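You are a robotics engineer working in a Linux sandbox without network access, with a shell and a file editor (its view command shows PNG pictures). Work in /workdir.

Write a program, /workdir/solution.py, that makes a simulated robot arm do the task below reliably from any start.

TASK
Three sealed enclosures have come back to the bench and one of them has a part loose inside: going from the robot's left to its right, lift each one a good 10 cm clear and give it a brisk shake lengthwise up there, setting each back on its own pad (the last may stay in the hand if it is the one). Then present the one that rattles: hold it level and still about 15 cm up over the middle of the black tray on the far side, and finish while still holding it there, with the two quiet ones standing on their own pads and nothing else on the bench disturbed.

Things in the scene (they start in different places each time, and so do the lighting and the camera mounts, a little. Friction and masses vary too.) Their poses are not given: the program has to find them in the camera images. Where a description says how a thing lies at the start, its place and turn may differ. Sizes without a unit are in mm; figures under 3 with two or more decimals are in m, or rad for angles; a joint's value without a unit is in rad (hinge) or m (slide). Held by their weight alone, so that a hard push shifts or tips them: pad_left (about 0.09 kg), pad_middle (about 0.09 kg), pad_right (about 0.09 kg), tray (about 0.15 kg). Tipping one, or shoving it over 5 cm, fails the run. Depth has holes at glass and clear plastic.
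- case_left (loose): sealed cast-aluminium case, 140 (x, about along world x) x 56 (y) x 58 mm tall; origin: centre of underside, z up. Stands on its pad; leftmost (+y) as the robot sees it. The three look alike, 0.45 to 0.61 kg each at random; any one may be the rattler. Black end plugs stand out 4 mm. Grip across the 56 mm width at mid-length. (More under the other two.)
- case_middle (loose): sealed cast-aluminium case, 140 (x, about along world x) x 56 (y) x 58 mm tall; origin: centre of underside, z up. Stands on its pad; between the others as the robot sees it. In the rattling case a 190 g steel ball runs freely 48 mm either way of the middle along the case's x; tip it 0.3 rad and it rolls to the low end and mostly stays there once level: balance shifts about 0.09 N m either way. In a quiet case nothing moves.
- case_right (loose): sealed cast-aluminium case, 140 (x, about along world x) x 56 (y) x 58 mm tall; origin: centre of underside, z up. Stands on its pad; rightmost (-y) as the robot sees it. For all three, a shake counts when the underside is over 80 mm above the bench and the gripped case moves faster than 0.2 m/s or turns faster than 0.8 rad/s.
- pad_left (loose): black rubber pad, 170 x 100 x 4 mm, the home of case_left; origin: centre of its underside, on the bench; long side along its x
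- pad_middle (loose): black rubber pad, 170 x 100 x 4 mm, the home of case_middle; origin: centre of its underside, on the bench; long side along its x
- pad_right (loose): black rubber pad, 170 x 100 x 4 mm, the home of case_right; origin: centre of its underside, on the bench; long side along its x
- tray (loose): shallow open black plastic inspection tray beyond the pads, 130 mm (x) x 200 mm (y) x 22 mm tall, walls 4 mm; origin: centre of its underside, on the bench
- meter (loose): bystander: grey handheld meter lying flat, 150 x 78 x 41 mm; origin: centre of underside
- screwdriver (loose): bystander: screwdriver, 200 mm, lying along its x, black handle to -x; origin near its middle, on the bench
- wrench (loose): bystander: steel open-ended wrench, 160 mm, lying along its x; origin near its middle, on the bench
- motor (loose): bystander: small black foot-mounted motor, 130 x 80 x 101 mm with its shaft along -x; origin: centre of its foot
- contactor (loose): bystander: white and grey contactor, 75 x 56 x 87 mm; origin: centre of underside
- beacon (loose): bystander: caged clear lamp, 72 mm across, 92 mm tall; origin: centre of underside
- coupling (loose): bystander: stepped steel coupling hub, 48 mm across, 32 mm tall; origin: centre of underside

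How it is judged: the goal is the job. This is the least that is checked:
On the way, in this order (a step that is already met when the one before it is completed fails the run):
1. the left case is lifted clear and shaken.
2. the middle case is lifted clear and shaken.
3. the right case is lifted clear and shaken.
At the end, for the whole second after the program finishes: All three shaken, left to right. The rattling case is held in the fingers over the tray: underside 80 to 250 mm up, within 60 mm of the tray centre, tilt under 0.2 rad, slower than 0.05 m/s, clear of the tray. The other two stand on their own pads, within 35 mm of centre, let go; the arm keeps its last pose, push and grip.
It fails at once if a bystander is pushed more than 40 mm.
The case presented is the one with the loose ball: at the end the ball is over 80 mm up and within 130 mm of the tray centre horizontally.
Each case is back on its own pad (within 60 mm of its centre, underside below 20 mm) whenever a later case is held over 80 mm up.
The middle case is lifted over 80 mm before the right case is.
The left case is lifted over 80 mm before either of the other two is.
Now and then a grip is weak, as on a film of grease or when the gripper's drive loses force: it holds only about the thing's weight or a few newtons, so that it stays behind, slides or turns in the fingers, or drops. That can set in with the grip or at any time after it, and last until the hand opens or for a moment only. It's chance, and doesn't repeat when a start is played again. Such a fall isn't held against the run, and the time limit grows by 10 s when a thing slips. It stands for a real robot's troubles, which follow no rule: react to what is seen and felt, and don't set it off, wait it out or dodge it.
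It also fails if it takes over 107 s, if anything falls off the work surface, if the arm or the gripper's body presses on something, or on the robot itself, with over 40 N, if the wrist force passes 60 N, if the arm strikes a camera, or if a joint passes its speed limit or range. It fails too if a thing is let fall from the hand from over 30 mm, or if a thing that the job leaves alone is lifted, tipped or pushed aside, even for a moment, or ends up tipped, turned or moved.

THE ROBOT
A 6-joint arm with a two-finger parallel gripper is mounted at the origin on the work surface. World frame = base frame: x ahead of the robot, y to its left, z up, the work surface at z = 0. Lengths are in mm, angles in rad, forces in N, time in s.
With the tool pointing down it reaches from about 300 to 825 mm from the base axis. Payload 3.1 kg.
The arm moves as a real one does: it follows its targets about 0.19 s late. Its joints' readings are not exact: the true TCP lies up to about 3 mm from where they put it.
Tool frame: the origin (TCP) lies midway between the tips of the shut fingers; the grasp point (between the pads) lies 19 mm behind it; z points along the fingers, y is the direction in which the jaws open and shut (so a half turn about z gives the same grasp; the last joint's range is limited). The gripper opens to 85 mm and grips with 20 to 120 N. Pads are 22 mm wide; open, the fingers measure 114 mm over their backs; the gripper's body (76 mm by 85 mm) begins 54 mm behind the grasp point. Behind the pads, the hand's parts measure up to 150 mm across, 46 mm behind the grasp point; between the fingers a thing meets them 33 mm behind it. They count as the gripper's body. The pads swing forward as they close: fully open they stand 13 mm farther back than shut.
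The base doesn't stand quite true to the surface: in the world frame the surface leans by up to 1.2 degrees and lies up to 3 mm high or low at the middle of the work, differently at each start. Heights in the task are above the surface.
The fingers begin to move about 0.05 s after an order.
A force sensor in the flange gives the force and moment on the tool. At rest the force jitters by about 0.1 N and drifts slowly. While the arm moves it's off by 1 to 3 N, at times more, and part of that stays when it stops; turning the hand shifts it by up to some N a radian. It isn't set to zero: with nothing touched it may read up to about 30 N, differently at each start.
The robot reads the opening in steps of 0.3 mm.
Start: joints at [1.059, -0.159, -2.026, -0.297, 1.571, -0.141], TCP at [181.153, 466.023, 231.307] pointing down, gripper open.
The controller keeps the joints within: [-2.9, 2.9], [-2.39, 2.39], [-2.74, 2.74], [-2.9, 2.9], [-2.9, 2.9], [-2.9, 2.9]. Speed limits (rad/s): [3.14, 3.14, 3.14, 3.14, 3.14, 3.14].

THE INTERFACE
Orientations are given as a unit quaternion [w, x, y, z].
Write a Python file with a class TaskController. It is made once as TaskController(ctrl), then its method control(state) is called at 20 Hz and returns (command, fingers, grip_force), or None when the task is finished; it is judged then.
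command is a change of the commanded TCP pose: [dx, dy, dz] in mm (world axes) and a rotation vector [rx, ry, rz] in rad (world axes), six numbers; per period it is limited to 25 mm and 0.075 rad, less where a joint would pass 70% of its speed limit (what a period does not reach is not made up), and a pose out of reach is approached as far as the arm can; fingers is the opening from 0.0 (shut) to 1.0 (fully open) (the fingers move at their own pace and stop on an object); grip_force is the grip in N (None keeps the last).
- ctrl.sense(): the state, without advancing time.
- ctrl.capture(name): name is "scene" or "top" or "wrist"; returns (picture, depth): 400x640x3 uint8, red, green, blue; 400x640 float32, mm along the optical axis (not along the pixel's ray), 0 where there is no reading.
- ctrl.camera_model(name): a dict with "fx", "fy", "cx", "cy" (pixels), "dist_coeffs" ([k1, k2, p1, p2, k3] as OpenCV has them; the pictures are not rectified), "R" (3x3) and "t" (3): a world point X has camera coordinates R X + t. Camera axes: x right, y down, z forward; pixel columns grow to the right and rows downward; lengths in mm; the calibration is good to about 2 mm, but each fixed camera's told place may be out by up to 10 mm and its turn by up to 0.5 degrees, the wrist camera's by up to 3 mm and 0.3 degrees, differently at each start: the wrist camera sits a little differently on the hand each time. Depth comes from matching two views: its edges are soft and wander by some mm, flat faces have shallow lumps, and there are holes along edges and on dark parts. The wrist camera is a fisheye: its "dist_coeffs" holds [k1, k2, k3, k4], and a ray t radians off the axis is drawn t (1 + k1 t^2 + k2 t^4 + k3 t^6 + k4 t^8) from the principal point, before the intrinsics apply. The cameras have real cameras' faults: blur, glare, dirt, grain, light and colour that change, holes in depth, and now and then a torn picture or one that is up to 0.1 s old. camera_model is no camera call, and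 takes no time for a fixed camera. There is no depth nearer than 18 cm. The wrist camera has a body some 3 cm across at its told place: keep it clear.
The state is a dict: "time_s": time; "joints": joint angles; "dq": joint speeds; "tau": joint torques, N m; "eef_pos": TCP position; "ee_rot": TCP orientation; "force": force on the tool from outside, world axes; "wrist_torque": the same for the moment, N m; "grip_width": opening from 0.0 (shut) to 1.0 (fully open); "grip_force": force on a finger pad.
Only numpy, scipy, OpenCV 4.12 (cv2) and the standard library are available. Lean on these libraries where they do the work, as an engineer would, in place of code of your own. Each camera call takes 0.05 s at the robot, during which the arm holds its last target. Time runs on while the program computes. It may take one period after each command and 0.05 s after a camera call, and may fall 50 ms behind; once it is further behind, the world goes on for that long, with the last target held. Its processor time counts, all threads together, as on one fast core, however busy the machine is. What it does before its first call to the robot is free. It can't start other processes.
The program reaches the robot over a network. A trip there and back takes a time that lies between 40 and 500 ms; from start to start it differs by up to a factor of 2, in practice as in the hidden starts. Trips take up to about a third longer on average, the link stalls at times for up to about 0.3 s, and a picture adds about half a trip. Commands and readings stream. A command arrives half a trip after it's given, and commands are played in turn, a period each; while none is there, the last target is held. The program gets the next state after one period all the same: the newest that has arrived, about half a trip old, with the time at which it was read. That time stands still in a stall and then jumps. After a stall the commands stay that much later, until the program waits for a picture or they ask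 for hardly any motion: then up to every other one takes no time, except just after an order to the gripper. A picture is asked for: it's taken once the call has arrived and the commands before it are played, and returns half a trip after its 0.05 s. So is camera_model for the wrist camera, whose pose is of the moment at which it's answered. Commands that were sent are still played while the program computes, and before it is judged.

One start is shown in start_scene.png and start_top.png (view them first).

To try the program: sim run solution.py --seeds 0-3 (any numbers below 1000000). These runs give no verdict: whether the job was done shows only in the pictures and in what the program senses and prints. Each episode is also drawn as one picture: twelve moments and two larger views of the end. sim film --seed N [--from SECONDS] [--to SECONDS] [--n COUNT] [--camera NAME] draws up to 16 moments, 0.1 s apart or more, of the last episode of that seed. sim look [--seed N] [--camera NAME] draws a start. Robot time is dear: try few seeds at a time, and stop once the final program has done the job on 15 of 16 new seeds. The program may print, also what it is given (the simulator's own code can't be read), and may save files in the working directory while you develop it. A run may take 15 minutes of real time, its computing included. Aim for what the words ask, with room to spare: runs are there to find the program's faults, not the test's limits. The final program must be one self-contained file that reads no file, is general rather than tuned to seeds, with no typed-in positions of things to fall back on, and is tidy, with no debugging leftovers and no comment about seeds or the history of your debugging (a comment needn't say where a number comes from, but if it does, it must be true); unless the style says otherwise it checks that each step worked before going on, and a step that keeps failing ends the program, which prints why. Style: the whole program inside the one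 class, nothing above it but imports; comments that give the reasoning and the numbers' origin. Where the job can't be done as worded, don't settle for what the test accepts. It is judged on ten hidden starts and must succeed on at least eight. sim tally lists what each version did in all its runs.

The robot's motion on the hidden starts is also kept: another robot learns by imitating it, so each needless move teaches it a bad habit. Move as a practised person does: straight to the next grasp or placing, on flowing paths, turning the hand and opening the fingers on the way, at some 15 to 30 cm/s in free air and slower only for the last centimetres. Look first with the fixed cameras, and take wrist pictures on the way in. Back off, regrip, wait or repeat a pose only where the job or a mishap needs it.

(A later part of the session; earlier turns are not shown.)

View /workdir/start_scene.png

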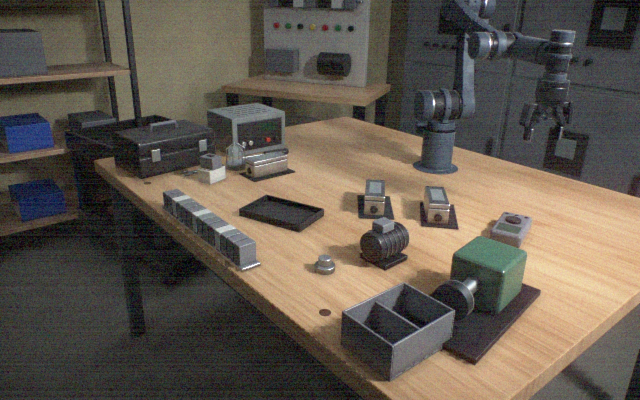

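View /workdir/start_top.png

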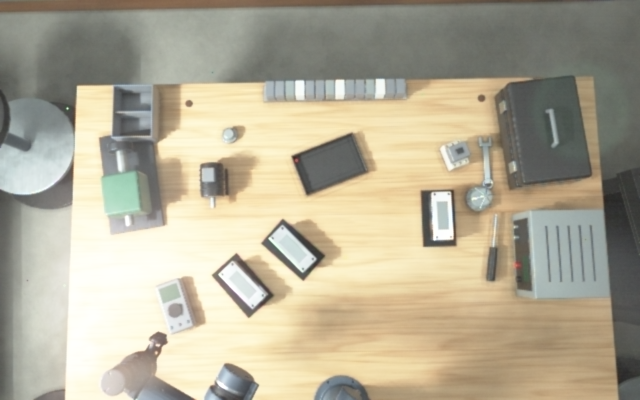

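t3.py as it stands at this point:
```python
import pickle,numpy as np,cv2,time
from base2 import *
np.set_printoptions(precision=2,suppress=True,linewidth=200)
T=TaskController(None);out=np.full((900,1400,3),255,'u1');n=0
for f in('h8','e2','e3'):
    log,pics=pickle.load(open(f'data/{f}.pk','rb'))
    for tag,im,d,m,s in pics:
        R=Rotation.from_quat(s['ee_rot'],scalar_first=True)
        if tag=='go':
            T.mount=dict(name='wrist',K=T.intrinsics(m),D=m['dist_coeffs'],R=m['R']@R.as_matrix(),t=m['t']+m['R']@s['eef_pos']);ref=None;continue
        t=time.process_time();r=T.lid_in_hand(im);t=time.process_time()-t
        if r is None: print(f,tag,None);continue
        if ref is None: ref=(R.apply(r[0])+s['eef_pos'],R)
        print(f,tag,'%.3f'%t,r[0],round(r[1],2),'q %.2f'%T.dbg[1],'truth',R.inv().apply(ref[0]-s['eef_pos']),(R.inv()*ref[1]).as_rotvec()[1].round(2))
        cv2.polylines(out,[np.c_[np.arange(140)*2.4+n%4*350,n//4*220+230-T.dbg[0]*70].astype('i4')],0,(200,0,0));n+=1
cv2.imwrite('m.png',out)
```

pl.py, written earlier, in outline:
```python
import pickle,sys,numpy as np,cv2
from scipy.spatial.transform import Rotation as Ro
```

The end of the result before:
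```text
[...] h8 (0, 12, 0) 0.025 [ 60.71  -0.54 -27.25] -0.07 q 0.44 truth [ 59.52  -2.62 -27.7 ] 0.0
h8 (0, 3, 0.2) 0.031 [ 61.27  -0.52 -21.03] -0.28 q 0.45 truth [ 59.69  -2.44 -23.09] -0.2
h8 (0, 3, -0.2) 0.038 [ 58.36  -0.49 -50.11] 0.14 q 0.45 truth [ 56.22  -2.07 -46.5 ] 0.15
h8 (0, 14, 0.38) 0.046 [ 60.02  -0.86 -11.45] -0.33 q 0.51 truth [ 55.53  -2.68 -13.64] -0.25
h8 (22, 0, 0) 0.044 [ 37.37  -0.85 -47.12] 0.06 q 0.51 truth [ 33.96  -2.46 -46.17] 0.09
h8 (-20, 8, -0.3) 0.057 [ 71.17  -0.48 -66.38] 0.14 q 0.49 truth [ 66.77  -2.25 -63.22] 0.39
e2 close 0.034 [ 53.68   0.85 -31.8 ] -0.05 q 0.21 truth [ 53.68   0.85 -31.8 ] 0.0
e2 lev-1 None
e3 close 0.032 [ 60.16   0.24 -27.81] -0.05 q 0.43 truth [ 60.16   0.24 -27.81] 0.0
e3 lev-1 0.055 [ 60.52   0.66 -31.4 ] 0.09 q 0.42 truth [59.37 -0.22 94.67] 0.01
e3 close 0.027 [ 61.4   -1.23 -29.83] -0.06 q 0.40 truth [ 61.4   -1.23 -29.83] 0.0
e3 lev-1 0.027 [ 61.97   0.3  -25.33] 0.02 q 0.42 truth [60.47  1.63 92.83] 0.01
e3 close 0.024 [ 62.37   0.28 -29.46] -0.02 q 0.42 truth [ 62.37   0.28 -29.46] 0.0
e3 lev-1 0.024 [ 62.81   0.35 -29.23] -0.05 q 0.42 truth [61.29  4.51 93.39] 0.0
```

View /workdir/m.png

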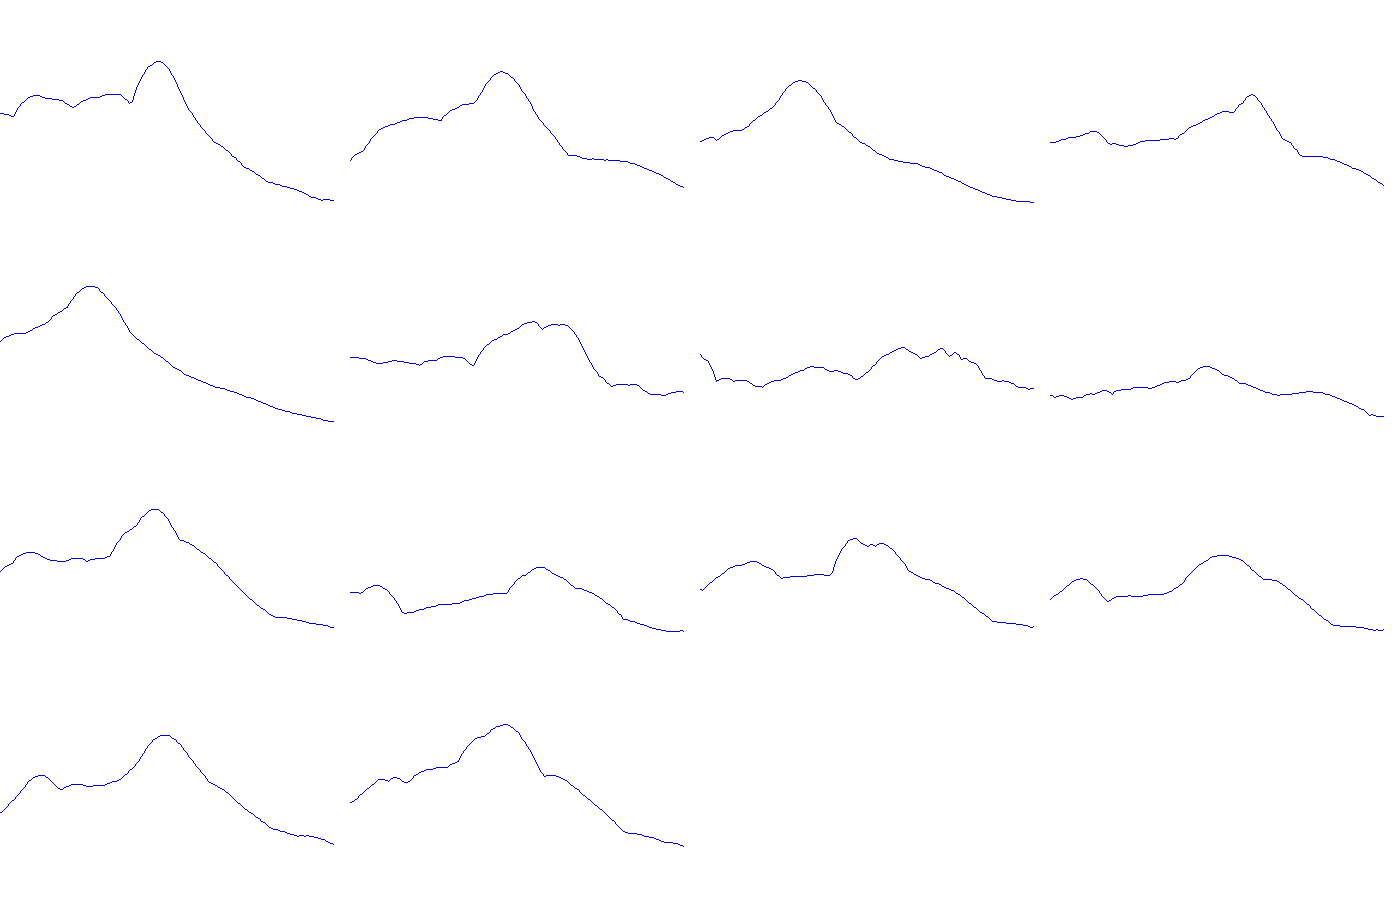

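```bash
cd /workdir; python3 - <<'E'
s=open('base2.py').read()
a=s.index("        edges = [((lx");b=s.index("        self.dbg=score.reshape")
s=s[:a]+'''        along = np.arange(lx - 2, -20, -2.0)
        for s in (-1, 1):
            sides = []
            for y in (ly - 0.7, ly + 0.7):
                points = np.c_[along - self.SCREW[0], np.full(len(along), s * y), np.full(len(along), ZZ)]
                pixels = self.project(view, screws + points @ turns.transpose(0, 2, 1))
                sides.append(cv2.remap(smooth, pixels, None, cv2.INTER_LINEAR))
            step = np.clip((sides[1] - sides[0]) / (sides[0] + sides[1] + 20), -CL, CL) * (pixels[..., 1] < bottom)
            score += np.abs(cv2.blur(step, (7, 1))).mean(axis=1)*1
        score*=25
'''+s[b:]+"\nZZ=0.;CL=.06\n"
open('base2.py','w').write(s)
E
python3 t3.py
```

View /workdir/m.png

```text
h8 (0, 0, 0) 0.031 [ 58.67  -2.26 -38.57] 0.0 q 0.43 truth [ 58.67  -2.26 -38.57] 0.0
h8 (0, 12, 0) 0.024 [ 60.71  -0.54 -27.25] -0.05 q 0.44 truth [ 59.52  -2.62 -27.7 ] 0.0
h8 (0, 3, 0.2) 0.024 [ 61.27  -0.52 -21.03] -0.25 q 0.45 truth [ 59.69  -2.44 -23.09] -0.2
h8 (0, 3, -0.2) 0.034 [ 58.36  -0.49 -50.11] 0.15 q 0.45 truth [ 56.22  -2.07 -46.5 ] 0.15
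h8 (0, 14, 0.38) 0.035 [ 60.02  -0.86 -11.45] -0.3 q 0.51 truth [ 55.53  -2.68 -13.64] -0.25
h8 (22, 0, 0) 0.028 [ 37.37  -0.85 -47.12] 0.05 q 0.51 truth [ 33.96  -2.46 -46.17] 0.09
h8 (-20, 8, -0.3) 0.028 [ 71.17  -0.48 -66.38] 0.34 q 0.49 truth [ 66.77  -2.25 -63.22] 0.39
e2 close 0.029 [ 53.68   0.85 -31.8 ] -0.04 q 0.21 truth [ 53.68   0.85 -31.8 ] 0.0
e2 lev-1 None
e3 close 0.034 [ 60.16   0.24 -27.81] -0.04 q 0.43 truth [ 60.16   0.24 -27.81] 0.0
e3 lev-1 0.033 [ 60.52   0.66 -31.4 ] 0.05 q 0.42 truth [59.37 -0.22 94.67] 0.01
e3 close 0.033 [ 61.4   -1.23 -29.83] 0.02 q 0.40 truth [ 61.4   -1.23 -29.83] 0.0
e3 lev-1 0.035 [ 61.97   0.3  -25.33] -0.04 q 0.42 truth [60.47  1.63 92.83] 0.01
e3 close 0.020 [ 62.37   0.28 -29.46] -0.03 q 0.42 truth [ 62.37   0.28 -29.46] 0.0
e3 lev-1 0.019 [ 62.81   0.35 -29.23] -0.03 q 0.42 truth [61.29  4.51 93.39] 0.0
```

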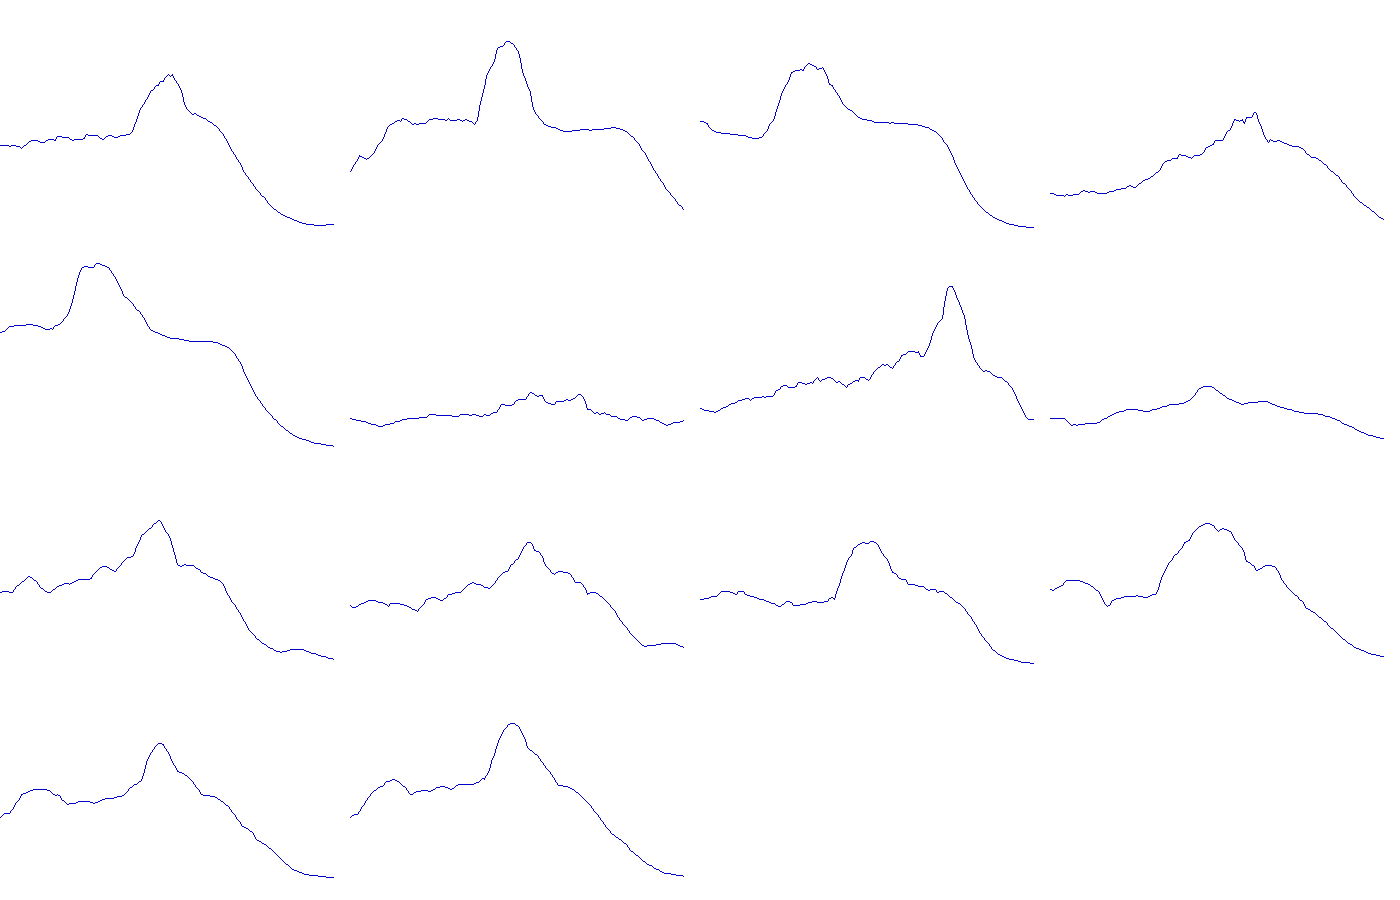

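```bash
cd /workdir; cat > solution.py <<'E'
from itertools import permutations
from types import SimpleNamespace

import cv2
import numpy as np
from scipy.spatial.transform import Rotation


class TaskController:
    """Shakes three sealed cases in turn and holds the one with the loose ball over the tray.

    The top camera finds the cases and the tray; one wrist picture on the way in makes each grasp
    exact. After its shake a case is tipped either way: a loose ball then rests at opposite ends,
    which shows in the wrist moment. The wrist camera also tells whether a case has moved in the
    fingers. The job is a generator that yields one command per period.

    Units are mm, rad, N and s. A pose is a pair (position, Rotation). A case's pose is the middle
    of its lid, turned like the hand that grips it: x lengthwise, z down.
    """

    # From the task's description.
    PERIOD = 0.05
    STEP_LIMIT = (25.0, 0.075)
    REACH = 825.0
    FULL_OPENING = 85.0
    CASE = np.array([140.0, 56.0])
    CASE_HEIGHT = 58.0
    LID_HEIGHT = 62.0                # the case on its 4 mm pad
    TRAY = np.array([130.0, 200.0])
    TRAY_HEIGHT = 22.0
    SHOW_HEIGHT = 150.0              # of the underside, over the tray

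    # The lid's markings, measured in wrist pictures: four dark screw heads and a central label.
    SCREW = np.array([62.0, 20.0])
    SCREW_RADIUS = 3.8
    LABEL = np.array([84.0, 33.2])

    GRIP_DEPTH = 40.0                # TCP below the lid; the lid would meet the palm at 19 + 33
    OPENING = 80.0                   # 12 mm of play on either side of a case
    # Several times what a 6 N case needs, yet light enough that a case which meets its pad
    # early slides in the fingers instead of overloading the wrist.
    GRIP_FORCE = 30.0
    LOOK_HEIGHT = 72.0               # TCP above the lid; keeps the lid beyond depth's 180 mm minimum
    LIFT = 125.0                     # a good 10 cm, and still about that under a tipped case's low end
    SPEED = 270.0
    ACCELERATION = 700.0
    TURN_RATE = 1.1                  # rad/s, safely under the limit per period
    # The arm's lag leaves about 70 % of this stroke: some 0.32 m/s, where a shake needs 0.2.
    SHAKE_AMPLITUDE, SHAKE_CYCLE, SHAKE_CYCLES = 52.0, 0.7, 3
    TIP_ANGLE, TIP_TIME = 0.42, 1.4  # the ball rolls at 0.3 rad and needs about 0.3 s end to end
    # A ball that changes ends shifts the moment by 2 x 0.09 N m; a quiet case repeats to 0.01.
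    RATTLE, DOUBTFUL = 0.07, (0.035, 0.11)
    ATTEMPTS = 5

    class Failure(Exception):
        """The job cannot go on."""

    class GripTrouble(Exception):
        """The case has left the fingers, or their force has gone."""

    def __init__(self, ctrl):
        cv2.setNumThreads(1)
        self.ctrl = ctrl
        self.rays = {}
        self.state = None
        self.pos = self.rot = None   # the commanded pose
        self.opening = self.OPENING
        self.grip = None             # how the held case sits in the hand
        self.weak_periods = 0
        self.plan = self.job()

    def control(self, state):
        self.state = state
        try:
            return next(self.plan, None)
        except self.Failure as failure:
            print(f"Stopped: {failure}")
            return None

    # ------------------------------------------------------------------ the job

    def job(self):
        self.pos, self.rot = self.start_pose = self.sensed_pose()
        self.mount = self.wrist_mount()
        self.survey()
        rattler = None
        # All are shaken once. The later rounds are only for the event that none seemed to rattle.
        for turn, case in enumerate(self.cases * 2):
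            rattles = yield from self.examine(case, listen=rattler is None)
            if rattles:
                rattler = case
            finished = rattler is not None and turn >= len(self.cases) - 1
            if not (finished and case is rattler):
                yield from self.put_home(case)
            if finished:
                yield from self.present(rattler)
                print(f"Presenting the {rattler.name} case.")
                return
        raise self.Failure("none of the cases rattles")

    def examine(self, case, listen):
        """Lift and shake a case and, if asked, tell whether it rattles. Ends with it in the hand."""
        for _ in range(self.ATTEMPTS):
            try:
                yield from self.pick(case)
                raised = self.hand_pose(case.home, self.LIFT)
                yield from self.move([self.above(case.pose, self.LIFT - self.GRIP_DEPTH), raised[0]],
                                     raised[1], straight=(60, 0))
                if not case.shaken:
                    case.shaken = yield from self.shake()
                shift = (yield from self.balance_shift()) if listen else 0.0
                yield from self.check_grip()
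                # A case that turned or slid lengthwise shifts the moment too, and spoils the test.
                spoilt = listen and (abs(self.grip.pitch) > 0.08 or abs(self.grip.slide[0]) > 5)
                if case.shaken and not spoilt:
                    return shift > self.RATTLE
                print(f"The {case.name} case needs another go.")
                yield from self.set_down(case)
            except self.GripTrouble:
                yield from self.recover(case)
        raise self.Failure(f"could not keep hold of the {case.name} case to examine it")

    def put_home(self, case):
        """Leave the held case standing on its pad, picking it up again if it falls elsewhere."""
        for _ in range(self.ATTEMPTS):
            try:
                if self.grip is None:
                    yield from self.pick(case)
                    yield from self.move([self.above(case.pose, 60)], self.rot)
                    yield from self.check_grip()
                yield from self.set_down(case)
            except self.GripTrouble:
                yield from self.recover(case)
            if self.is_home(case):
                return
        raise self.Failure(f"could not stand the {case.name} case on its pad")

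    def present(self, case):
        """Hold the case level over the tray's middle, and see that it stays put in the fingers."""
        # The wrist camera's view of the cases tells the top camera's error, which the tray shares.
        xy = self.tray + np.mean([c.home[0][:2] - c.surveyed for c in self.cases], axis=0)
        lid = np.r_[xy, self.level(self.bench, xy) + self.SHOW_HEIGHT + self.CASE_HEIGHT]
        for _ in range(self.ATTEMPTS):
            try:
                if self.grip is not None and not self.grip_is_sound():
                    yield from self.set_down(case)
                rise = []
                if self.grip is None:
                    yield from self.pick(case)
                    rise = [self.above(case.pose, self.LIFT - self.GRIP_DEPTH)]
                for _ in range(3):
                    pos, rot = self.hand_pose((lid, case.home[1]))
                    yield from self.move(rise + [pos], rot, straight=(60 if rise else 0, 0))
                    rise = []
                    moved = yield from self.check_grip()
                    if not self.grip_is_sound():
                        break
                    if not moved:
                        return
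                print(f"The {case.name} case does not sit firmly: gripping it anew.")
                yield from self.set_down(case)
            except self.GripTrouble:
                yield from self.recover(case)
        raise self.Failure(f"could not hold the {case.name} case steady over the tray")

    def recover(self, case):
        """After a weak grip: set the case down while it is still held, else find where it fell."""
        if self.holds_case():
            print(f"The grip on the {case.name} case has gone weak: setting it down.")
            self.grip.weak = True
            try:
                yield from self.check_grip()
                yield from self.set_down(case)
                return
            except self.GripTrouble:
                pass
        print(f"The {case.name} case has slipped out: looking for it.")
        self.grip, self.opening = None, self.OPENING
        for other in self.cases:     # a falling case may have nudged them
            other.sure = False
        xy = self.state["eef_pos"][:2]
        height = max(self.pos[2], self.level(self.bench, xy) + self.LID_HEIGHT + self.LOOK_HEIGHT + 30)
        yield from self.move([np.r_[self.pos[:2], height - 20], np.r_[xy, height]], case.home[1])
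        for _ in range(2):
            if (yield from self.look_for(case, xy, anyhow=True)):
                return
        # It is out of the wrist camera's sight, so clear the top camera's view.
        yield from self.move([self.start_pose[0]], self.start_pose[1])
        yield from self.settle()
        view = self.fixed_view([self.ctrl.capture("top") for _ in range(2)])
        found = self.find_cases(view, self.bench_plane(view), *self.work_area(), self.all_yaws(), 1, but=case)
        if found[0].score < 0.35:
            raise self.Failure(f"the {case.name} case is nowhere to be seen")
        case.pose = self.standing_pose(self.bench, found[0].xy, found[0].yaw, self.LID_HEIGHT)

    def is_home(self, case):
        """Within half the allowed 35 mm of where it stood, and flat on the pad."""
        offset = case.pose[0] - case.home[0]
        turn = np.abs((case.home[1].inv() * case.pose[1]).as_rotvec())
        return np.linalg.norm(offset[:2]) < 17 and abs(offset[2]) < 3 and turn[2] < 0.2 and max(turn[:2]) < 0.05

    # ------------------------------------------------------------------ handling a case

    def pick(self, case):
        """Go to the case and close on it, with a wrist picture on the way unless its pose is sure."""
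        low = self.pos[2] < case.pose[0][2] + self.LOOK_HEIGHT / 2
        rise = [np.r_[self.pos[:2], case.pose[0][2] + self.LOOK_HEIGHT]] if low else []
        if not case.sure:
            hover = self.above(case.pose, self.LOOK_HEIGHT)
            yield from self.move(rise + [hover], case.pose[1], straight=(55 if low else 0, 0))
            rise = []
            for attempt in range(3):
                if (yield from self.look_for(case, case.pose[0][:2], anyhow=attempt == 2)):
                    break
            else:
                raise self.Failure(f"the wrist camera cannot find the {case.name} case")
        self.opening = case.opening
        grip = SimpleNamespace(lid=np.array([-case.grip_x, 0, -case.grip_depth]), slide=np.zeros(3), pitch=0.0,
                               screws=None, seen=True, weak=False)
        rot = case.pose[1]
        pos = case.pose[0] - rot.apply(grip.lid)
        distance = np.linalg.norm(pos[:2] - self.pos[:2])
        if distance < 4 and low:     # the open fingers are round it already
            route = [pos]
        else:
            entry = self.LOOK_HEIGHT if distance > 40 else self.LOOK_HEIGHT / 2
            route = rise + [pos - rot.apply([0, 0, case.grip_depth + entry]), pos]
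        yield from self.move(route, rot, straight=(55 if rise else 0, 55))
        # The pads swing forward as they close and so press the case down: close the last bit gently.
        for self.opening in np.r_[np.linspace(case.opening, 64, 4)[1:], np.arange(62, 50, -2), 0, 0]:
            yield self.step(self.pos, self.rot)
        for _ in range(20):
            if self.state["grip_force"] > self.GRIP_FORCE / 2:
                break
            yield self.step(self.pos, self.rot)
        lid = self.lid_in_hand()
        grip.screws = grip.first_screws = lid[0] if lid else grip.lid + (self.SCREW[0], 0, 0)
        self.grip, self.weak_periods = grip, 0
        yield self.step(self.pos, self.rot)

    def shake(self):
        """Shake to and fro along the case; tell whether the hand really went fast enough."""
        centre, axis = self.pos, self.rot.apply([1, 0, 0])
        duration = self.SHAKE_CYCLE * self.SHAKE_CYCLES
        fast = 0
        for t in self.ticks(duration):
            swell = np.sin(np.pi / 2 * min(1, min(t, duration - t) / (self.SHAKE_CYCLE / 2))) ** 2
            before = self.state
            yield self.step(centre + axis * self.SHAKE_AMPLITUDE * swell * np.sin(2 * np.pi * t / self.SHAKE_CYCLE),
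                            self.rot)
            travel = np.linalg.norm(self.state["eef_pos"] - before["eef_pos"])
            fast += travel > 230 * max(self.state["time_s"] - before["time_s"], self.PERIOD)
        return fast >= 3

    def balance_shift(self):
        """Tip the case either way and compare the moment about the jaws' axis once it is level again.

        Both readings are taken in one pose, so the sensor's offset and the case's weight cancel.
        """
        level, shifts = self.rot, []
        for _ in range(2):
            moments = []
            for side in (1, -1):
                for t in self.ticks(self.TIP_TIME):
                    angle = side * self.TIP_ANGLE * np.sin(np.pi * t / self.TIP_TIME) ** 2
                    yield self.step(self.pos, level * Rotation.from_rotvec([0, angle, 0]))
                states = yield from self.settle(joint_speed=0.08, readings=3)
                moments.append(np.median([s["wrist_torque"] @ level.apply([0, 1, 0]) for s in states]))
            shifts.append(moments[0] - moments[1])
            if not self.DOUBTFUL[0] < abs(shifts[-1]) < self.DOUBTFUL[1]:
                return shifts[-1]
        return np.mean(shifts)

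    def check_grip(self):
        """Update from a wrist picture how the case sits in the fingers; tell whether it has moved."""
        yield from self.settle(joint_speed=0.3)
        lid = self.lid_in_hand() or self.lid_in_hand()
        grip, moved = self.grip, False
        grip.seen = lid is not None
        if grip.seen:
            # The screws are measured to about 0.5 mm but the pitch only to 0.03 rad, so the
            # pitch is used only once the screws have shown a slip.
            moved = np.linalg.norm((lid[0] - grip.screws)[[0, 2]]) > 2.0
            if moved:
                grip.screws, grip.pitch = lid
                arm = np.array([self.SCREW[0], 0, 0])
                swing = Rotation.from_rotvec([0, grip.pitch, 0]).apply(arm) - arm
                grip.slide = (grip.screws - grip.first_screws - swing) * (1, 0, 1)
                print(f"The case has moved in the fingers: {grip.slide[0]:.0f} mm along, "
                      f"{grip.slide[2]:.0f} mm down, {grip.pitch:.2f} rad.")
        self.resync(tolerance=(6.0, 0.03))
        yield self.step(self.pos, self.rot)
        return moved

    def grip_is_sound(self):
        """At least half of the pads still bear on the case, near its middle."""
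        return abs(self.grip.slide[0]) < 25 and self.grip.slide[2] < 15 and abs(self.grip.pitch) < 0.25

    def holds_case(self):
        return self.grip is not None and self.state["grip_width"] * self.FULL_OPENING > self.CASE[1] - 8

    def set_down(self, case):
        """Lower the case on to its pad, feel it arrive, and let go."""
        grip = self.grip
        exact = grip.seen and not grip.weak and not grip.slide.any()
        # The arm is stiff (about 10 N/mm) and stops some 0.4 s after a touch, so the last stretch
        # is crept. It is as long as the case's seat in the fingers is uncertain.
        margin, creep = (1.5, 6.0) if exact else (6.0, 8.0) if grip.seen else (30.0, 10.0)
        pos, rot = self.hand_pose(case.home, margin)
        route = [pos]
        if np.linalg.norm(pos[:2] - self.pos[:2]) > 4:
            route.insert(0, np.r_[pos[:2], max(self.pos[2] - 20, pos[2] + 70)])
        hanging = self.state["force"][2]

        def touching():
            # More than the sensor's error in motion; the height rules out a jolt from the ball.
            return self.state["force"][2] - hanging > 4.5 and self.state["eef_pos"][2] < pos[2] + 35

        grip.weak = True             # from here on a weak grip is no reason to stop
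        yield from self.move(route, rot, straight=(0, 40), until=touching)
        while not touching():
            if self.pos[2] < pos[2] - margin - 15:
                raise self.Failure(f"the {case.name} case does not come to rest on its pad")
            yield self.step(self.pos - (0, 0, creep * self.PERIOD), self.rot)
        early = self.state["eef_pos"][2] - self.pos[2]
        if early > 5:                # take back the part of the descent that the arm has yet to make
            yield self.step(self.pos + (0, 0, early - 3), self.rot)
        self.grip, self.opening = None, case.opening
        case.pose, case.sure = case.home, exact and early <= 5 and case.grip_x == 0
        for _ in range(30):
            yield self.step(self.pos, self.rot)
            if self.state["grip_width"] * self.FULL_OPENING > self.CASE[1] + 3:
                return
        raise self.Failure("the fingers do not open")

    def hand_pose(self, lid_pose, raised=0.0):
        """The hand's pose that puts the held case at the given pose, or that much above it."""
        rot = lid_pose[1] * Rotation.from_rotvec([0, -self.grip.pitch, 0])
        return self.above(lid_pose, raised) - rot.apply(self.grip.lid + self.grip.slide), rot

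    @staticmethod
    def above(pose, height):
        return pose[0] + (0, 0, height)

    # ------------------------------------------------------------------ motion

    def step(self, pos, rot):
        """The command for one period towards a pose. Also watches the grip."""
        if self.grip is not None:
            weak = self.state["grip_force"] < self.GRIP_FORCE / 3 and not self.grip.weak
            self.weak_periods = self.weak_periods + 1 if weak else 0
            if not self.holds_case() or self.weak_periods > 3:
                raise self.GripTrouble
        shift, turn = pos - self.pos, (rot * self.rot.inv()).as_rotvec()
        shift = shift / max(1, np.linalg.norm(shift) / self.STEP_LIMIT[0])
        turn = turn / max(1, np.linalg.norm(turn) / self.STEP_LIMIT[1])
        self.pos, self.rot = self.pos + shift, Rotation.from_rotvec(turn) * self.rot
        return np.r_[shift, turn], float(self.opening / self.FULL_OPENING), self.GRIP_FORCE

    def ticks(self, duration):
        return np.linspace(0, duration, max(1, round(duration / self.PERIOD)) + 1)[1:]

    def move(self, route, rot, straight=(0, 0), until=None):
        """One flowing move by way of the route's rounded corners, slowing over the last centimetres.

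        The hand turns on the way, except over the first and last lengths given in `straight`.
        """
        corners = [self.pos]
        for point in route[:-1]:
            if min(np.linalg.norm(point - corners[-1]), np.linalg.norm(point - route[-1])) > 3:
                corners.append(point)
        corners.append(route[-1])
        path, u = [corners[0]], np.linspace(0, 1, 15)[:, None]
        for a, b, c in zip(corners, corners[1:], corners[2:]):
            start, end = (b + (p - b) * min(0.5, 60 / np.linalg.norm(p - b)) for p in (a, c))
            path.extend((1 - u) ** 2 * start + 2 * u * (1 - u) * b + u ** 2 * end)
        path = np.array(path + [corners[-1]])
        along = np.r_[0, np.cumsum(np.linalg.norm(np.diff(path, axis=0), axis=1) + 1e-6)]
        length = along[-1]
        s = np.linspace(0, length, 301)
        middle = (s[1:] + s[:-1]) / 2
        speed = np.minimum(np.sqrt(2 * self.ACCELERATION * np.minimum(middle, length - middle)),
                           np.minimum(self.SPEED, 20 + 5 * (length - middle)))
        first, last = np.array(straight) * min(1, 0.7 * length / max(sum(straight), 1))
        share = np.clip((s - first) / (length - first - last), 0, 1)
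        share = share ** 2 * (3 - 2 * share)
        origin, turn = self.rot, (rot * self.rot.inv()).as_rotvec()
        times = np.r_[0, np.cumsum(np.maximum(np.diff(s) / speed,
                                              np.diff(share) * np.linalg.norm(turn) / self.TURN_RATE))]
        for t in self.ticks(times[-1]):
            if until and until():
                return
            here = np.interp(t, times, s)
            yield self.step(np.array([np.interp(here, along, axis) for axis in path.T]),
                            Rotation.from_rotvec(turn * np.interp(t, times, share)) * origin)

    def settle(self, joint_speed=0.1, readings=1):
        """Hold until the arm, which lags and is heard late, has all but stopped; return those states."""
        states = []
        for _ in range(50):
            pos, rot = self.sensed_pose()
            # The bounds on the pose only tell an arrival from a stall of the link half way.
            if (np.abs(self.state["dq"]).max() < joint_speed and np.linalg.norm(pos - self.pos) < 20
                    and (rot * self.rot.inv()).magnitude() < 0.06):
                if not states or self.state["time_s"] > states[-1]["time_s"]:
                    states.append(self.state)
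                if len(states) == readings:
                    return states
            yield self.step(self.pos, self.rot)
        if np.abs(self.state["dq"]).max() > joint_speed:
            raise self.Failure("the arm does not come to rest")
        return [self.state]

    def sensed_pose(self):
        return self.state["eef_pos"].copy(), Rotation.from_quat(self.state["ee_rot"], scalar_first=True)

    def resync(self, tolerance=(0.0, 0.0)):
        """Commands are changes, and the arm rests some mm off their sum: go on from where it is."""
        if np.abs(self.state["dq"]).max() > 0.05:
            return
        pos, rot = self.sensed_pose()
        if np.linalg.norm(pos - self.pos) > tolerance[0] or (rot * self.rot.inv()).magnitude() > tolerance[1]:
            self.pos, self.rot = pos, rot

    # ------------------------------------------------------------------ finding things

    def survey(self):
        """Find the cases and the tray from above. Glare's holes in depth wander, so pictures are pooled."""
        pictures = []
        for good_case, good_tray in ((0.6, 0.8), (0.55, 0.75), (0.5, 0.7), (0.4, 0.6), (0.3, 0.55)):
            pictures.append(self.ctrl.capture("top"))
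            view = self.fixed_view(pictures)
            self.bench = self.bench_plane(view)
            found = self.find_cases(view, self.bench, *self.work_area(), self.all_yaws(), 3)
            self.tray, tray_score = self.find_tray(view, beyond=min(f.xy[0] for f in found))
            if found[-1].score > good_case and tray_score > good_tray:
                break
        else:
            raise self.Failure("the top camera does not show three cases and a tray")
        found.sort(key=lambda f: -f.xy[1])
        self.cases = [SimpleNamespace(name=name, surveyed=f.xy, home=None, sure=False, shaken=False,
                                      pose=self.standing_pose(self.bench, f.xy, f.yaw, self.LID_HEIGHT))
                      for name, f in zip(("left", "middle", "right"), found)]

    def work_area(self):
        """Centre, half sides and cell size of a map of the bench ahead, a case's length beyond reach."""
        return (self.REACH / 2 + self.CASE[0] / 2, 0.0), (self.REACH / 2, self.REACH - self.CASE[0]), 5.0

    @staticmethod
    def all_yaws():
        return np.radians(np.arange(-90, 90, 7.5))

    def find_cases(self, view, bench, centre, half, cell, yaws, count, but=None, lid_height=LID_HEIGHT):
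        """The best fits of a lid-sized plateau with lower ground round it, apart from cases other than `but`."""
        xy, heights, _ = self.plan_view(view, bench, lid_height, centre, half, cell)
        # The plateau counts within 15 mm of its height, which leaves out the 41 mm meter; holes count nothing.
        inner = np.nan_to_num(np.clip(2.5 - np.abs(heights - lid_height) / 6, -1, 1))
        outer = np.nan_to_num(np.clip((lid_height - 15 - heights) / 10, -1, 1))
        score, yaw = self.match_rectangle(inner, outer, self.CASE, cell, yaws)
        score[np.linalg.norm(xy, axis=2) > self.REACH] = 0
        for other in self.cases if but else ():
            if other is not but:
                score[np.linalg.norm(xy - other.pose[0][:2], axis=2) < 45] = 0
        found = []
        for _ in range(count):
            at = np.unravel_index(score.argmax(), score.shape)
            found.append(SimpleNamespace(xy=xy[at], yaw=yaw[at], score=score[at], height=lid_height))
            score[np.linalg.norm(xy - xy[at], axis=2) < 90] = 0
        return found

    def find_tray(self, view, beyond):
        """The tray is too low for depth: it is a flat rectangle much darker than the wood round it."""
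        centre, half, cell = self.work_area()
        xy, heights, image = self.plan_view(view, self.bench, self.TRAY_HEIGHT / 2, centre, half, cell)
        red = image[..., 0]
        wood = cv2.medianBlur(cv2.dilate(red, np.ones((9, 9))), 71).astype(np.float32)
        shade = red / (wood + 1)     # under 0.5 for the tray, up to 0.7 in glare
        inner = np.where(np.abs(heights) > 30, np.float32(-1), np.clip((0.85 - shade) / 0.35, -1, 1))
        outer = np.clip((shade - 0.4) / 0.35, -1, 1)
        score, _ = self.match_rectangle(inner, outer, self.TRAY, cell, self.all_yaws())
        score[(xy[..., 0] < beyond) | (np.linalg.norm(xy, axis=2) > self.REACH + 30)] = 0
        return xy[score >= 0.97 * score.max()].mean(axis=0), score.max()

    @staticmethod
    def match_rectangle(inner, outer, size, cell, yaws):
        """Per cell, the best score (0 to 1) and yaw of a rectangle with `inner` in it and `outer` round it."""
        rows, cols = inner.shape
        side = int(np.hypot(rows, cols)) + 2
        # The rim begins 8 mm out, as edges are soft. Odd box sizes keep the filters centred.
        boxes = [tuple(2 * np.round((size / 2 + grow) / cell - 0.5).astype(int) + 1) for grow in (-2, 8, 24)]
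        best, best_yaw = np.zeros(inner.shape, np.float32), np.zeros(inner.shape)
        for yaw in yaws:
            turn = cv2.getRotationMatrix2D((cols / 2, rows / 2), np.degrees(yaw), 1)
            turn[:, 2] += (side - cols) / 2, (side - rows) / 2
            a, b = (cv2.warpAffine(m, turn, (side, side)) for m in (inner, outer))
            hole, whole = (cv2.boxFilter(b, -1, box, normalize=False) for box in boxes[1:])
            around = (whole - hole) / float(np.prod(boxes[2]) - np.prod(boxes[1]))
            score = np.sqrt(np.maximum(cv2.blur(a, boxes[0]), 0) * np.maximum(around, 0))
            score = cv2.warpAffine(score, turn, (cols, rows), flags=cv2.INTER_LINEAR | cv2.WARP_INVERSE_MAP)
            best_yaw[score > best] = yaw
            best = np.maximum(best, score)
        return best, best_yaw

    def look_for(self, case, xy, anyhow):
        """Fix the case's pose from a wrist picture: standing near xy or, after a fall, lying anyhow."""
        yield from self.settle(joint_speed=0.15)
        view = self.wrist_view()
        self.resync()
        bench = self.bench_plane(view)
        heading = case.pose[1].as_euler("xyz")[2]
        if anyhow:                   # it may also lie on the tray's rim
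            fits = [self.find_cases(view, bench, xy, (260, 260), 5.0, heading + self.all_yaws(), 1, case, height)[0]
                    for height in (self.LID_HEIGHT, self.CASE_HEIGHT + self.TRAY_HEIGHT - 4)]
        else:
            fits = self.find_cases(view, bench, xy, (130, 130), 3.0, heading + np.radians(np.arange(-21, 22, 3)),
                                   1, case)
        fit = max(fits, key=lambda f: f.score)
        if fit.score < 0.4:
            return False
        points = view["cloud"][np.isfinite(view["cloud"][..., 2])]
        local = Rotation.from_euler("z", -fit.yaw).apply(points - np.r_[fit.xy, 0])
        on_lid = np.all(np.abs(local[:, :2]) < self.CASE / 2 - 10, axis=1)
        on_lid &= np.abs(points[:, 2] - self.level(bench, points) - fit.height) < 25
        lid = self.fit_plane(points[on_lid], (25, 8, 4))
        if np.linalg.norm(lid[:2] - bench[:2]) < 0.02:       # standing flat: the bench gives the better slope
            lid = bench + (0, 0, self.level(lid - bench, fit.xy))
        xy, yaw, lid_up = self.fit_screws(view, lid, fit.xy, fit.yaw)
        if anyhow and not lid_up:
            print(f"The {case.name} case's lid is not to be seen.")
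        case.pose, case.sure = self.standing_pose(lid, xy, yaw, 0.0), True
        if case.home is None:
            case.home, self.bench = case.pose, bench
        self.choose_grasp(case, points)
        return True

    def fit_screws(self, view, lid, xy, yaw):
        """Sharpen a pose from depth with the four screw heads; without them it stays as it is."""
        half = 100
        _, _, image = self.plan_view(view, lid, 0.0, xy, (half, half), 1.0)
        strength = self.spot_strength(cv2.cvtColor(image, cv2.COLOR_RGB2GRAY), (self.SCREW_RADIUS,))
        strength = cv2.GaussianBlur(np.maximum(strength, 0), (0, 0), 1.0)
        shifts = np.arange(-10, 10.1, 0.5)
        dx, dy, turn = (a.reshape(-1, 1) for a in np.meshgrid(shifts, shifts, np.radians(np.arange(-7, 7.1, 0.75))))
        screws = self.SCREW[0] * np.array([1, 1, -1, -1]) + 1j * self.SCREW[1] * np.array([1, -1, 1, -1])
        at = (screws * np.exp(1j * (yaw + turn)) + dx + 1j * dy + half * (1 + 1j)).astype(np.complex64)
        marks = cv2.remap(strength, at.real.copy(), at.imag.copy(), cv2.INTER_LINEAR)
        best = np.sqrt(marks).sum(axis=1).argmax()
        if np.sort(marks[best])[1] < 0.03:                   # one screw may be hidden or in glare
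            return xy, yaw, False
        return xy + (dx[best, 0], dy[best, 0]), yaw + turn[best, 0], True

    def choose_grasp(self, case, points):
        """The usual grasp, unless a fall has left the case so near something that a finger would hit it."""
        local = case.pose[1].inv().apply(points - case.pose[0])
        beside = local[np.abs(local[:, 1]) > self.CASE[1] / 2 + 9]       # beyond the case's own soft edge
        for case.grip_x in (0.0, -20.0, 20.0, -35.0, 35.0):
            for case.grip_depth in (self.GRIP_DEPTH, self.GRIP_DEPTH - 8):
                for case.opening in (self.OPENING, self.CASE[1] + 10):
                    # A finger is 22 mm wide and 15 thick; some 5 mm are added all round.
                    blocked = ((np.abs(beside[:, 0] - case.grip_x) < 16) & (beside[:, 2] < case.grip_depth + 3)
                               & (beside[:, 2] > -50) & (np.abs(beside[:, 1]) < case.opening / 2 + 20))
                    if blocked.sum() < 8:
                        return
        raise self.Failure(f"there is no room for the fingers beside the {case.name} case")

    def lid_in_hand(self):
        """From a wrist picture: the middle of the held lid's far screws, and its pitch, in the tool frame.

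        The lid is too near for depth. The screws' known spacing gives their range, and the way
        the label's sides converge gives the pitch. None if the screws are not to be seen.
        """
        image, _ = self.picture("wrist")
        camera = self.mount
        grey = cv2.cvtColor(cv2.medianBlur(image, 3), cv2.COLOR_RGB2GRAY).astype(np.float32)
        left, right, bottom = 200, 440, 300                  # pixels: between the fingers, above the palm
        strength = self.spot_strength(grey[:bottom, left:right], (6.0, 7.5, 9.5, 12.0))
        count, labels = cv2.connectedComponents((strength > 0.06).astype(np.uint8))
        spots = []
        for k in range(1, count):
            v, u = np.nonzero(labels == k)
            weight = strength[v, u]
            spots.append((weight.max(), left + np.average(u, weights=weight), np.average(v, weights=weight)))
        if len(spots) < 2:
            return None
        spots = np.array(sorted(spots)[-8:])
        rays = cv2.fisheye.undistortPoints(spots[:, None, 1:].copy(), camera["K"], camera["D"])[:, 0]
        rays = np.c_[rays, np.ones(len(rays))] @ camera["R"]
        span, screws, best = np.array([0, 2 * self.SCREW[1], 0]), None, 0.0
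        for i, j in permutations(range(len(spots)), 2):
            both = np.c_[rays[i], -rays[j]]
            ranges = np.linalg.lstsq(both, span, rcond=None)[0]
            middle = (ranges[0] * rays[i] + ranges[1] * rays[j]) / 2 - camera["t"] @ camera["R"]
            # The pair must lie square to the jaws, midway between them and within the fingers' span.
            if (np.linalg.norm(both @ ranges - span) < 2.5 and abs(middle[1]) < 9 and -85 < middle[2] < 35
                    and min(spots[i, 0], spots[j, 0]) > best):
                screws, best = middle, min(spots[i, 0], spots[j, 0])
        if screws is None:
            return None
        pitch, skew = np.meshgrid(np.arange(-0.7, 0.7, 0.01), np.radians(np.arange(-2, 2.1, 0.5)))
        turns = Rotation.from_euler("zy", np.c_[skew.ravel(), pitch.ravel()]).as_matrix().transpose(0, 2, 1)
        smooth = cv2.GaussianBlur(grey, (0, 0), 0.8)
        along = np.arange(self.LABEL[0] / 2 - 2, -20, -2.0) - self.SCREW[0]
        score = 0.0
        for side in (-1, 1):
            tones = []
            for y in self.LABEL[1] / 2 + np.array([-0.7, 0.7]):
                pixels = self.project(camera, screws + np.c_[along, 0 * along + side * y, 0 * along] @ turns)
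                tones.append(cv2.remap(smooth, pixels, None, cv2.INTER_LINEAR))
            # Capped, so that the label's faint edge is not outvoted by a finger's strong one.
            edge = np.clip((tones[1] - tones[0]) / (tones[0] + tones[1] + 20), -0.06, 0.06)
            score += np.abs(cv2.blur(edge * (pixels[..., 1] < bottom), (7, 1))).mean(axis=1)
        score = cv2.blur(score.reshape(pitch.shape), (5, 1))
        return screws, pitch.ravel()[score.argmax()]

    @staticmethod
    def spot_strength(grey, radii):
        """Per pixel, by what share a disc of one of these radii is darker than all of its surround."""
        grey = grey.astype(np.float32)
        smooth = cv2.GaussianBlur(grey, (0, 0), radii[0] / 5)
        best = np.zeros_like(grey)
        for radius in radii:
            reach = int(np.ceil(1.4 * radius))
            ring = np.zeros((2 * reach + 1, 2 * reach + 1), np.uint8)
            cv2.circle(ring, (reach, reach), round(1.4 * radius), 1)
            surround = cv2.erode(smooth, ring)
            best = np.maximum(best, (surround - cv2.GaussianBlur(grey, (0, 0), radius / 2.5)) / (surround + 10))
        return best

    # ------------------------------------------------------------------ camera geometry

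    def picture(self, name):
        picture = self.ctrl.capture(name)
        self.state = self.ctrl.sense()
        return picture

    def camera(self, name):
        model = self.ctrl.camera_model(name)
        K = np.array([[model["fx"], 0, model["cx"]], [0, model["fy"], model["cy"]], [0, 0, 1.0]])
        return dict(name=name, K=K, D=np.asarray(model["dist_coeffs"], float), R=model["R"], t=model["t"])

    def wrist_mount(self):
        """The wrist camera in the tool frame. Asked for once, at rest, this saves a trip per picture."""
        camera = self.camera("wrist")
        pos, rot = self.sensed_pose()
        return dict(camera, R=camera["R"] @ rot.as_matrix(), t=camera["t"] + camera["R"] @ pos)

    def wrist_view(self):
        image, depth = self.picture("wrist")
        pos, rot = self.sensed_pose()
        R = self.mount["R"] @ rot.as_matrix().T
        return self.view(dict(self.mount, R=R, t=self.mount["t"] - R @ pos), image, depth)

    def fixed_view(self, pictures):
        images, depths = (np.array(stack) for stack in zip(*pictures))
        depth = depths.sum(axis=0) / np.maximum((depths > 0).sum(axis=0), 1)
        return self.view(self.camera("top"), images.mean(axis=0).astype(np.uint8), depth)

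    def view(self, camera, image, depth):
        """A camera with its picture and the world point of every other pixel (NaN at holes)."""
        if camera["name"] not in self.rays:
            v, u = np.mgrid[:depth.shape[0]:2, :depth.shape[1]:2]
            undistort = cv2.fisheye.undistortPoints if camera["name"] == "wrist" else cv2.undistortPoints
            rays = undistort(np.dstack([u, v]).reshape(-1, 1, 2).astype(float), camera["K"], camera["D"])
            self.rays[camera["name"]] = np.dstack([rays.reshape(*u.shape, 2), np.ones(u.shape)])
        depth = np.where(depth > 0, depth, np.nan)[::2, ::2, None]
        return dict(camera, image=image, cloud=(self.rays[camera["name"]] * depth - camera["t"]) @ camera["R"])

    @staticmethod
    def project(camera, points):
        local = points @ camera["R"].T + camera["t"]
        ray = local[..., :2] / np.maximum(local[..., 2:], 1.0)
        K, D = camera["K"], camera["D"]
        if camera["name"] == "wrist":
            pixels = cv2.fisheye.distortPoints(ray.reshape(-1, 1, 2), K, D).reshape(ray.shape)
        else:                        # cv2.projectPoints also works out a Jacobian, which takes too long
            r2 = np.sum(ray ** 2, axis=-1, keepdims=True)
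            pixels = ray * (1 + r2 * (D[0] + r2 * (D[1] + r2 * D[4]))) * np.diag(K)[:2] + K[:2, 2]
        return pixels.astype(np.float32)

    def plan_view(self, view, plane, height, centre, half, cell):
        """Map a view on to a grid at a height over a plane: the cells' xy, heights seen, and colours."""
        xy = np.dstack(np.meshgrid(*(c + np.arange(-h, h + cell / 2, cell) for c, h in zip(centre, half))))
        pixels = self.project(view, np.dstack([xy, self.level(plane, xy) + height]))
        heights = (view["cloud"][..., 2] - self.level(plane, view["cloud"])).astype(np.float32)
        return (xy, cv2.remap(heights, pixels / 2, None, cv2.INTER_NEAREST, borderValue=np.nan),
                cv2.remap(view["image"], pixels, None, cv2.INTER_LINEAR))

    def bench_plane(self, view):
        points = view["cloud"][::2, ::2].reshape(-1, 3)
        # Lean, offset and camera error together leave the bench within 40 mm of z = 0.
        points = points[(np.abs(points[:, 2]) < 40) & (np.hypot(points[:, 0], points[:, 1]) < self.REACH)]
        return self.fit_plane(points, (25, 12, 8, 6))

    def fit_plane(self, points, bands):
        """z = a x + b y + c, fitted to the points within ever narrower bands of it."""
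        if len(points) < 20:
            raise self.Failure("too little depth to find a surface")
        A = np.c_[points[:, :2], np.ones(len(points))]
        plane = np.array([0.0, 0.0, np.median(points[:, 2])])
        for band in bands:
            near = np.abs(points[:, 2] - A @ plane) < band
            plane = np.linalg.lstsq(A[near], points[near, 2], rcond=None)[0]
        return plane

    @staticmethod
    def level(plane, xy):
        return xy[..., 0] * plane[0] + xy[..., 1] * plane[1] + plane[2]

    def standing_pose(self, plane, xy, yaw, height):
        """The pose of a lid at a height over a plane and parallel to it."""
        heading = np.array([np.cos(yaw), np.sin(yaw)])
        rot, _ = Rotation.align_vectors([[plane[0], plane[1], -1], np.r_[heading, plane[:2] @ heading]],
                                        [[0, 0, 1], [1, 0, 0]], weights=[np.inf, 1])
        return np.r_[xy, self.level(plane, xy) + height], rot
E
cat > wrap.txt <<'E'


import pickle as _pk, os as _os, time as _tm, builtins as _b
_Base = TaskController
class TaskController(_Base):
    def __init__(s, c):
        super().__init__(c); s.fn='/workdir/logs/%d_%d.pk'%(_tm.time()*10%1e8,_os.getpid()); s.f=open(s.fn,'wb',buffering=0); s.tag=''
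        print(s.fn)
        globals()['print']=lambda *a:_b.print('%.1f'%s.state['time_s'],*a)
        np.set_printoptions(precision=2,suppress=True)
    def control(s, st):
        c=super().control(st)
        g=s.plan; n=[]
        while g is not None and hasattr(g,'gi_code'): n.append(g.gi_code.co_name); g=g.gi_yieldfrom
        n=[x for x in n if x not in('job',)]
        s.f.write(_pk.dumps(('s',(n[-1] if n else '')+'/'+'/'.join(n[:-1]),st,s.pos,s.rot.as_quat())))
        return c
    def picture(s,name):
        p=super().picture(name); s.f.write(_pk.dumps(('p',p[0],p[1].astype('f2'),s.mount,s.state))); return p
    def balance_shift(s):
        r=yield from super().balance_shift(); print('shift %.3f'%r); return r
    def lid_in_hand(s):
        r=super().lid_in_hand(); print('  inhand',r and (r[0],round(float(r[1]),2))); return r
    def look_for(s,case,xy,anyhow):
        r=yield from super().look_for(case,xy,anyhow)
        print('look',case.name,anyhow,r,case.pose[0],case.pose[1].as_euler('xyz'),*(r and (case.grip_x,case.grip_depth,case.opening) or ())); return r
    def fit_screws(s,*a):
        r=super().fit_screws(*a)
        if not r[2]: print('NO SCREWS')
        return r
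E
cat > dev.sh <<'E'
#!/bin/bash
cd /workdir; mkdir -p logs; cat solution.py wrap.txt $2 > dev.py; sim run dev.py --seeds $1
E
chmod +x dev.sh
cat > pl2.py <<'E'
import pickle,sys,numpy as np,cv2
from pl import plot
def load(fn):
    f=open(fn,'rb');L=[];P=[]
    try:
        while 1:
            r=pickle.load(f);(L if r[0]=='s' else P).append(r[1:])
    except Exception: pass
    return L,P
if __name__=='__main__':
    L,P=load(sys.argv[1]);a=list(map(float,sys.argv[2:])) or [0,999];plot(L,'m.png',*a)
    I=[cv2.putText(cv2.resize(p[0][...,::-1],(480,300)),'%.1f'%p[3]['time_s'],(5,20),0,.7,(0,0,255),2) for p in P if a[0]<=p[3]['time_s']<=a[1]]
    while len(I)%4: I.append(I[0]*0)
    if I: cv2.imwrite('m2.png',np.vstack([np.hstack(I[k:k+4]) for k in range(0,len(I),4)]))
E
./dev.sh 1-3
```

```text
seed 1: ran (40.03 s, 0.59 s of it while the program computed)
  peaks (forces smoothed over 0.04 s; joint_speed as a share of its limit): {'wrist_N': 16.51, 'joint_speed': 0.48}
  printed:
    /workdir/logs/92163295_10547.pk
    3.3 look left False True [529.5  298.5   64.76] [-3.13  0.01  0.66] 0.0 40.0 80.0
    5.0   inhand (array([ 58.84,  -1.84, -36.71]), -0.1)
    12.1 shift 0.163
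    12.3   inhand (array([ 59.  ,  -1.71, -38.27]), -0.07)
    16.8 look middle False True [ 411.5  -120.     67.23] [ 3.14  0.01 -0.37] 0.0 40.0 80.0
    18.5   inhand (array([ 61.54,  -1.55, -37.87]), -0.07)
    21.9   inhand (array([ 61.75,  -1.41, -37.86]), -0.07)
    25.6 look right False True [ 322.5  -290.     69.84] [ 3.13  0.01 -0.42] 0.0 40.0 80.0
    27.2   inhand (array([ 58.65,  -0.74, -33.93]), -0.1)
    30.6   inhand (array([ 58.82,  -0.7 , -36.44]), -0.05)
    30.6 The case has moved in the fingers: 0 mm along, -6 mm down, -0.05 rad.
    36.4   inhand (array([ 61.6 ,  -1.69, -35.85]), -0.1)
    38.6   inhand (array([ 61.58,  -1.54, -35.67]), -0.11)
    38.6 Presenting the left case.
seed 2: ran (42.57 s, 0.17 s of it while the program computed)
  peaks (forces smoothed over 0.04 s; joint_speed as a share of its limit): {'wrist_N': 14.76, 'joint_speed': 0.54}
  printed:
    /workdir/logs/92163296_10549.pk
    3.1 look left False True [483.5  215.5   64.35] [-3.13 -0.01 -0.21] 0.0 40.0 80.0
    5.0   inhand (array([ 58.57,   0.8 , -37.45]), -0.02)
    12.2 shift 0.003
    12.4   inhand (array([ 58.51,   0.85, -38.93]), 0.02)
    16.4 look middle False True [489.    37.    62.35] [-3.13 -0.01 -0.1 ] 0.0 40.0 80.0
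    18.2   inhand (array([ 61.65,   0.61, -38.09]), -0.17)
    25.4 shift -0.004
    25.8   inhand (array([ 61.67,   0.87, -38.46]), -0.21)
    29.7 look right False True [ 544.   -158.     60.03] [-3.13 -0.01 -0.04] 0.0 40.0 80.0
    31.6   inhand (array([ 59.32,   1.25, -35.59]), -0.15)
    38.9 shift 0.173
    39.1   inhand (array([ 59.58,   1.3 , -37.41]), -0.1)
    41.0   inhand (array([ 59.52,   1.34, -36.  ]), 0.01)
    41.1 Presenting the right case.
seed 3: ran (47.58 s, 0.92 s of it while the program computed)
  peaks (forces smoothed over 0.04 s; joint_speed as a share of its limit): {'wrist_N': 39.94, 'joint_speed': 0.57}
  printed:
    /workdir/logs/92163295_10552.pk
    3.6 look left False True [487.  222.5  62.3] [-3.13 -0.03 -0.21] 0.0 40.0 80.0
    5.5   inhand (array([ 57.11,   0.69, -36.49]), -0.07)
    12.8 shift -0.007
    13.1   inhand (array([ 57.09,   0.73, -37.8 ]), -0.02)
    17.3 look middle False True [421.5    2.5   59.77] [-3.13 -0.02 -0.24] 0.0 40.0 80.0
    19.3   inhand (array([ 61.52,   0.47, -37.66]), -0.07)
    20.1 The middle case has slipped out: looking for it.
    21.2 look middle True True [422.2    2.56  60.91] [-3.13 -0.03 -0.24] 0.0 40.0 80.0
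    23.2   inhand (array([ 60.11,   0.21, -35.15]), 0.0)
    30.4 shift -0.010
    30.8   inhand (array([ 60.1 ,   0.27, -35.39]), -0.05)
    34.5 look right False True [ 423.5  -128.5    59.42] [-3.13 -0.02 -0.33] 0.0 40.0 80.0
    36.4   inhand (array([ 59.29,   0.64, -36.62]), -0.05)
    43.6 shift 0.164
    44.0   inhand (array([ 59.48,   0.75, -36.29]), -0.05)
    46.0   inhand (array([ 59.47,   0.72, -36.13]), -0.06)
    46.1 Presenting the right case.
seed 1 drawn, picture: /workdir/pics/film_18_1.png
seed 2 drawn, picture: /workdir/pics/film_18_2.png
seed 3 drawn, picture: /workdir/pics/film_18_3.png
3 run
```

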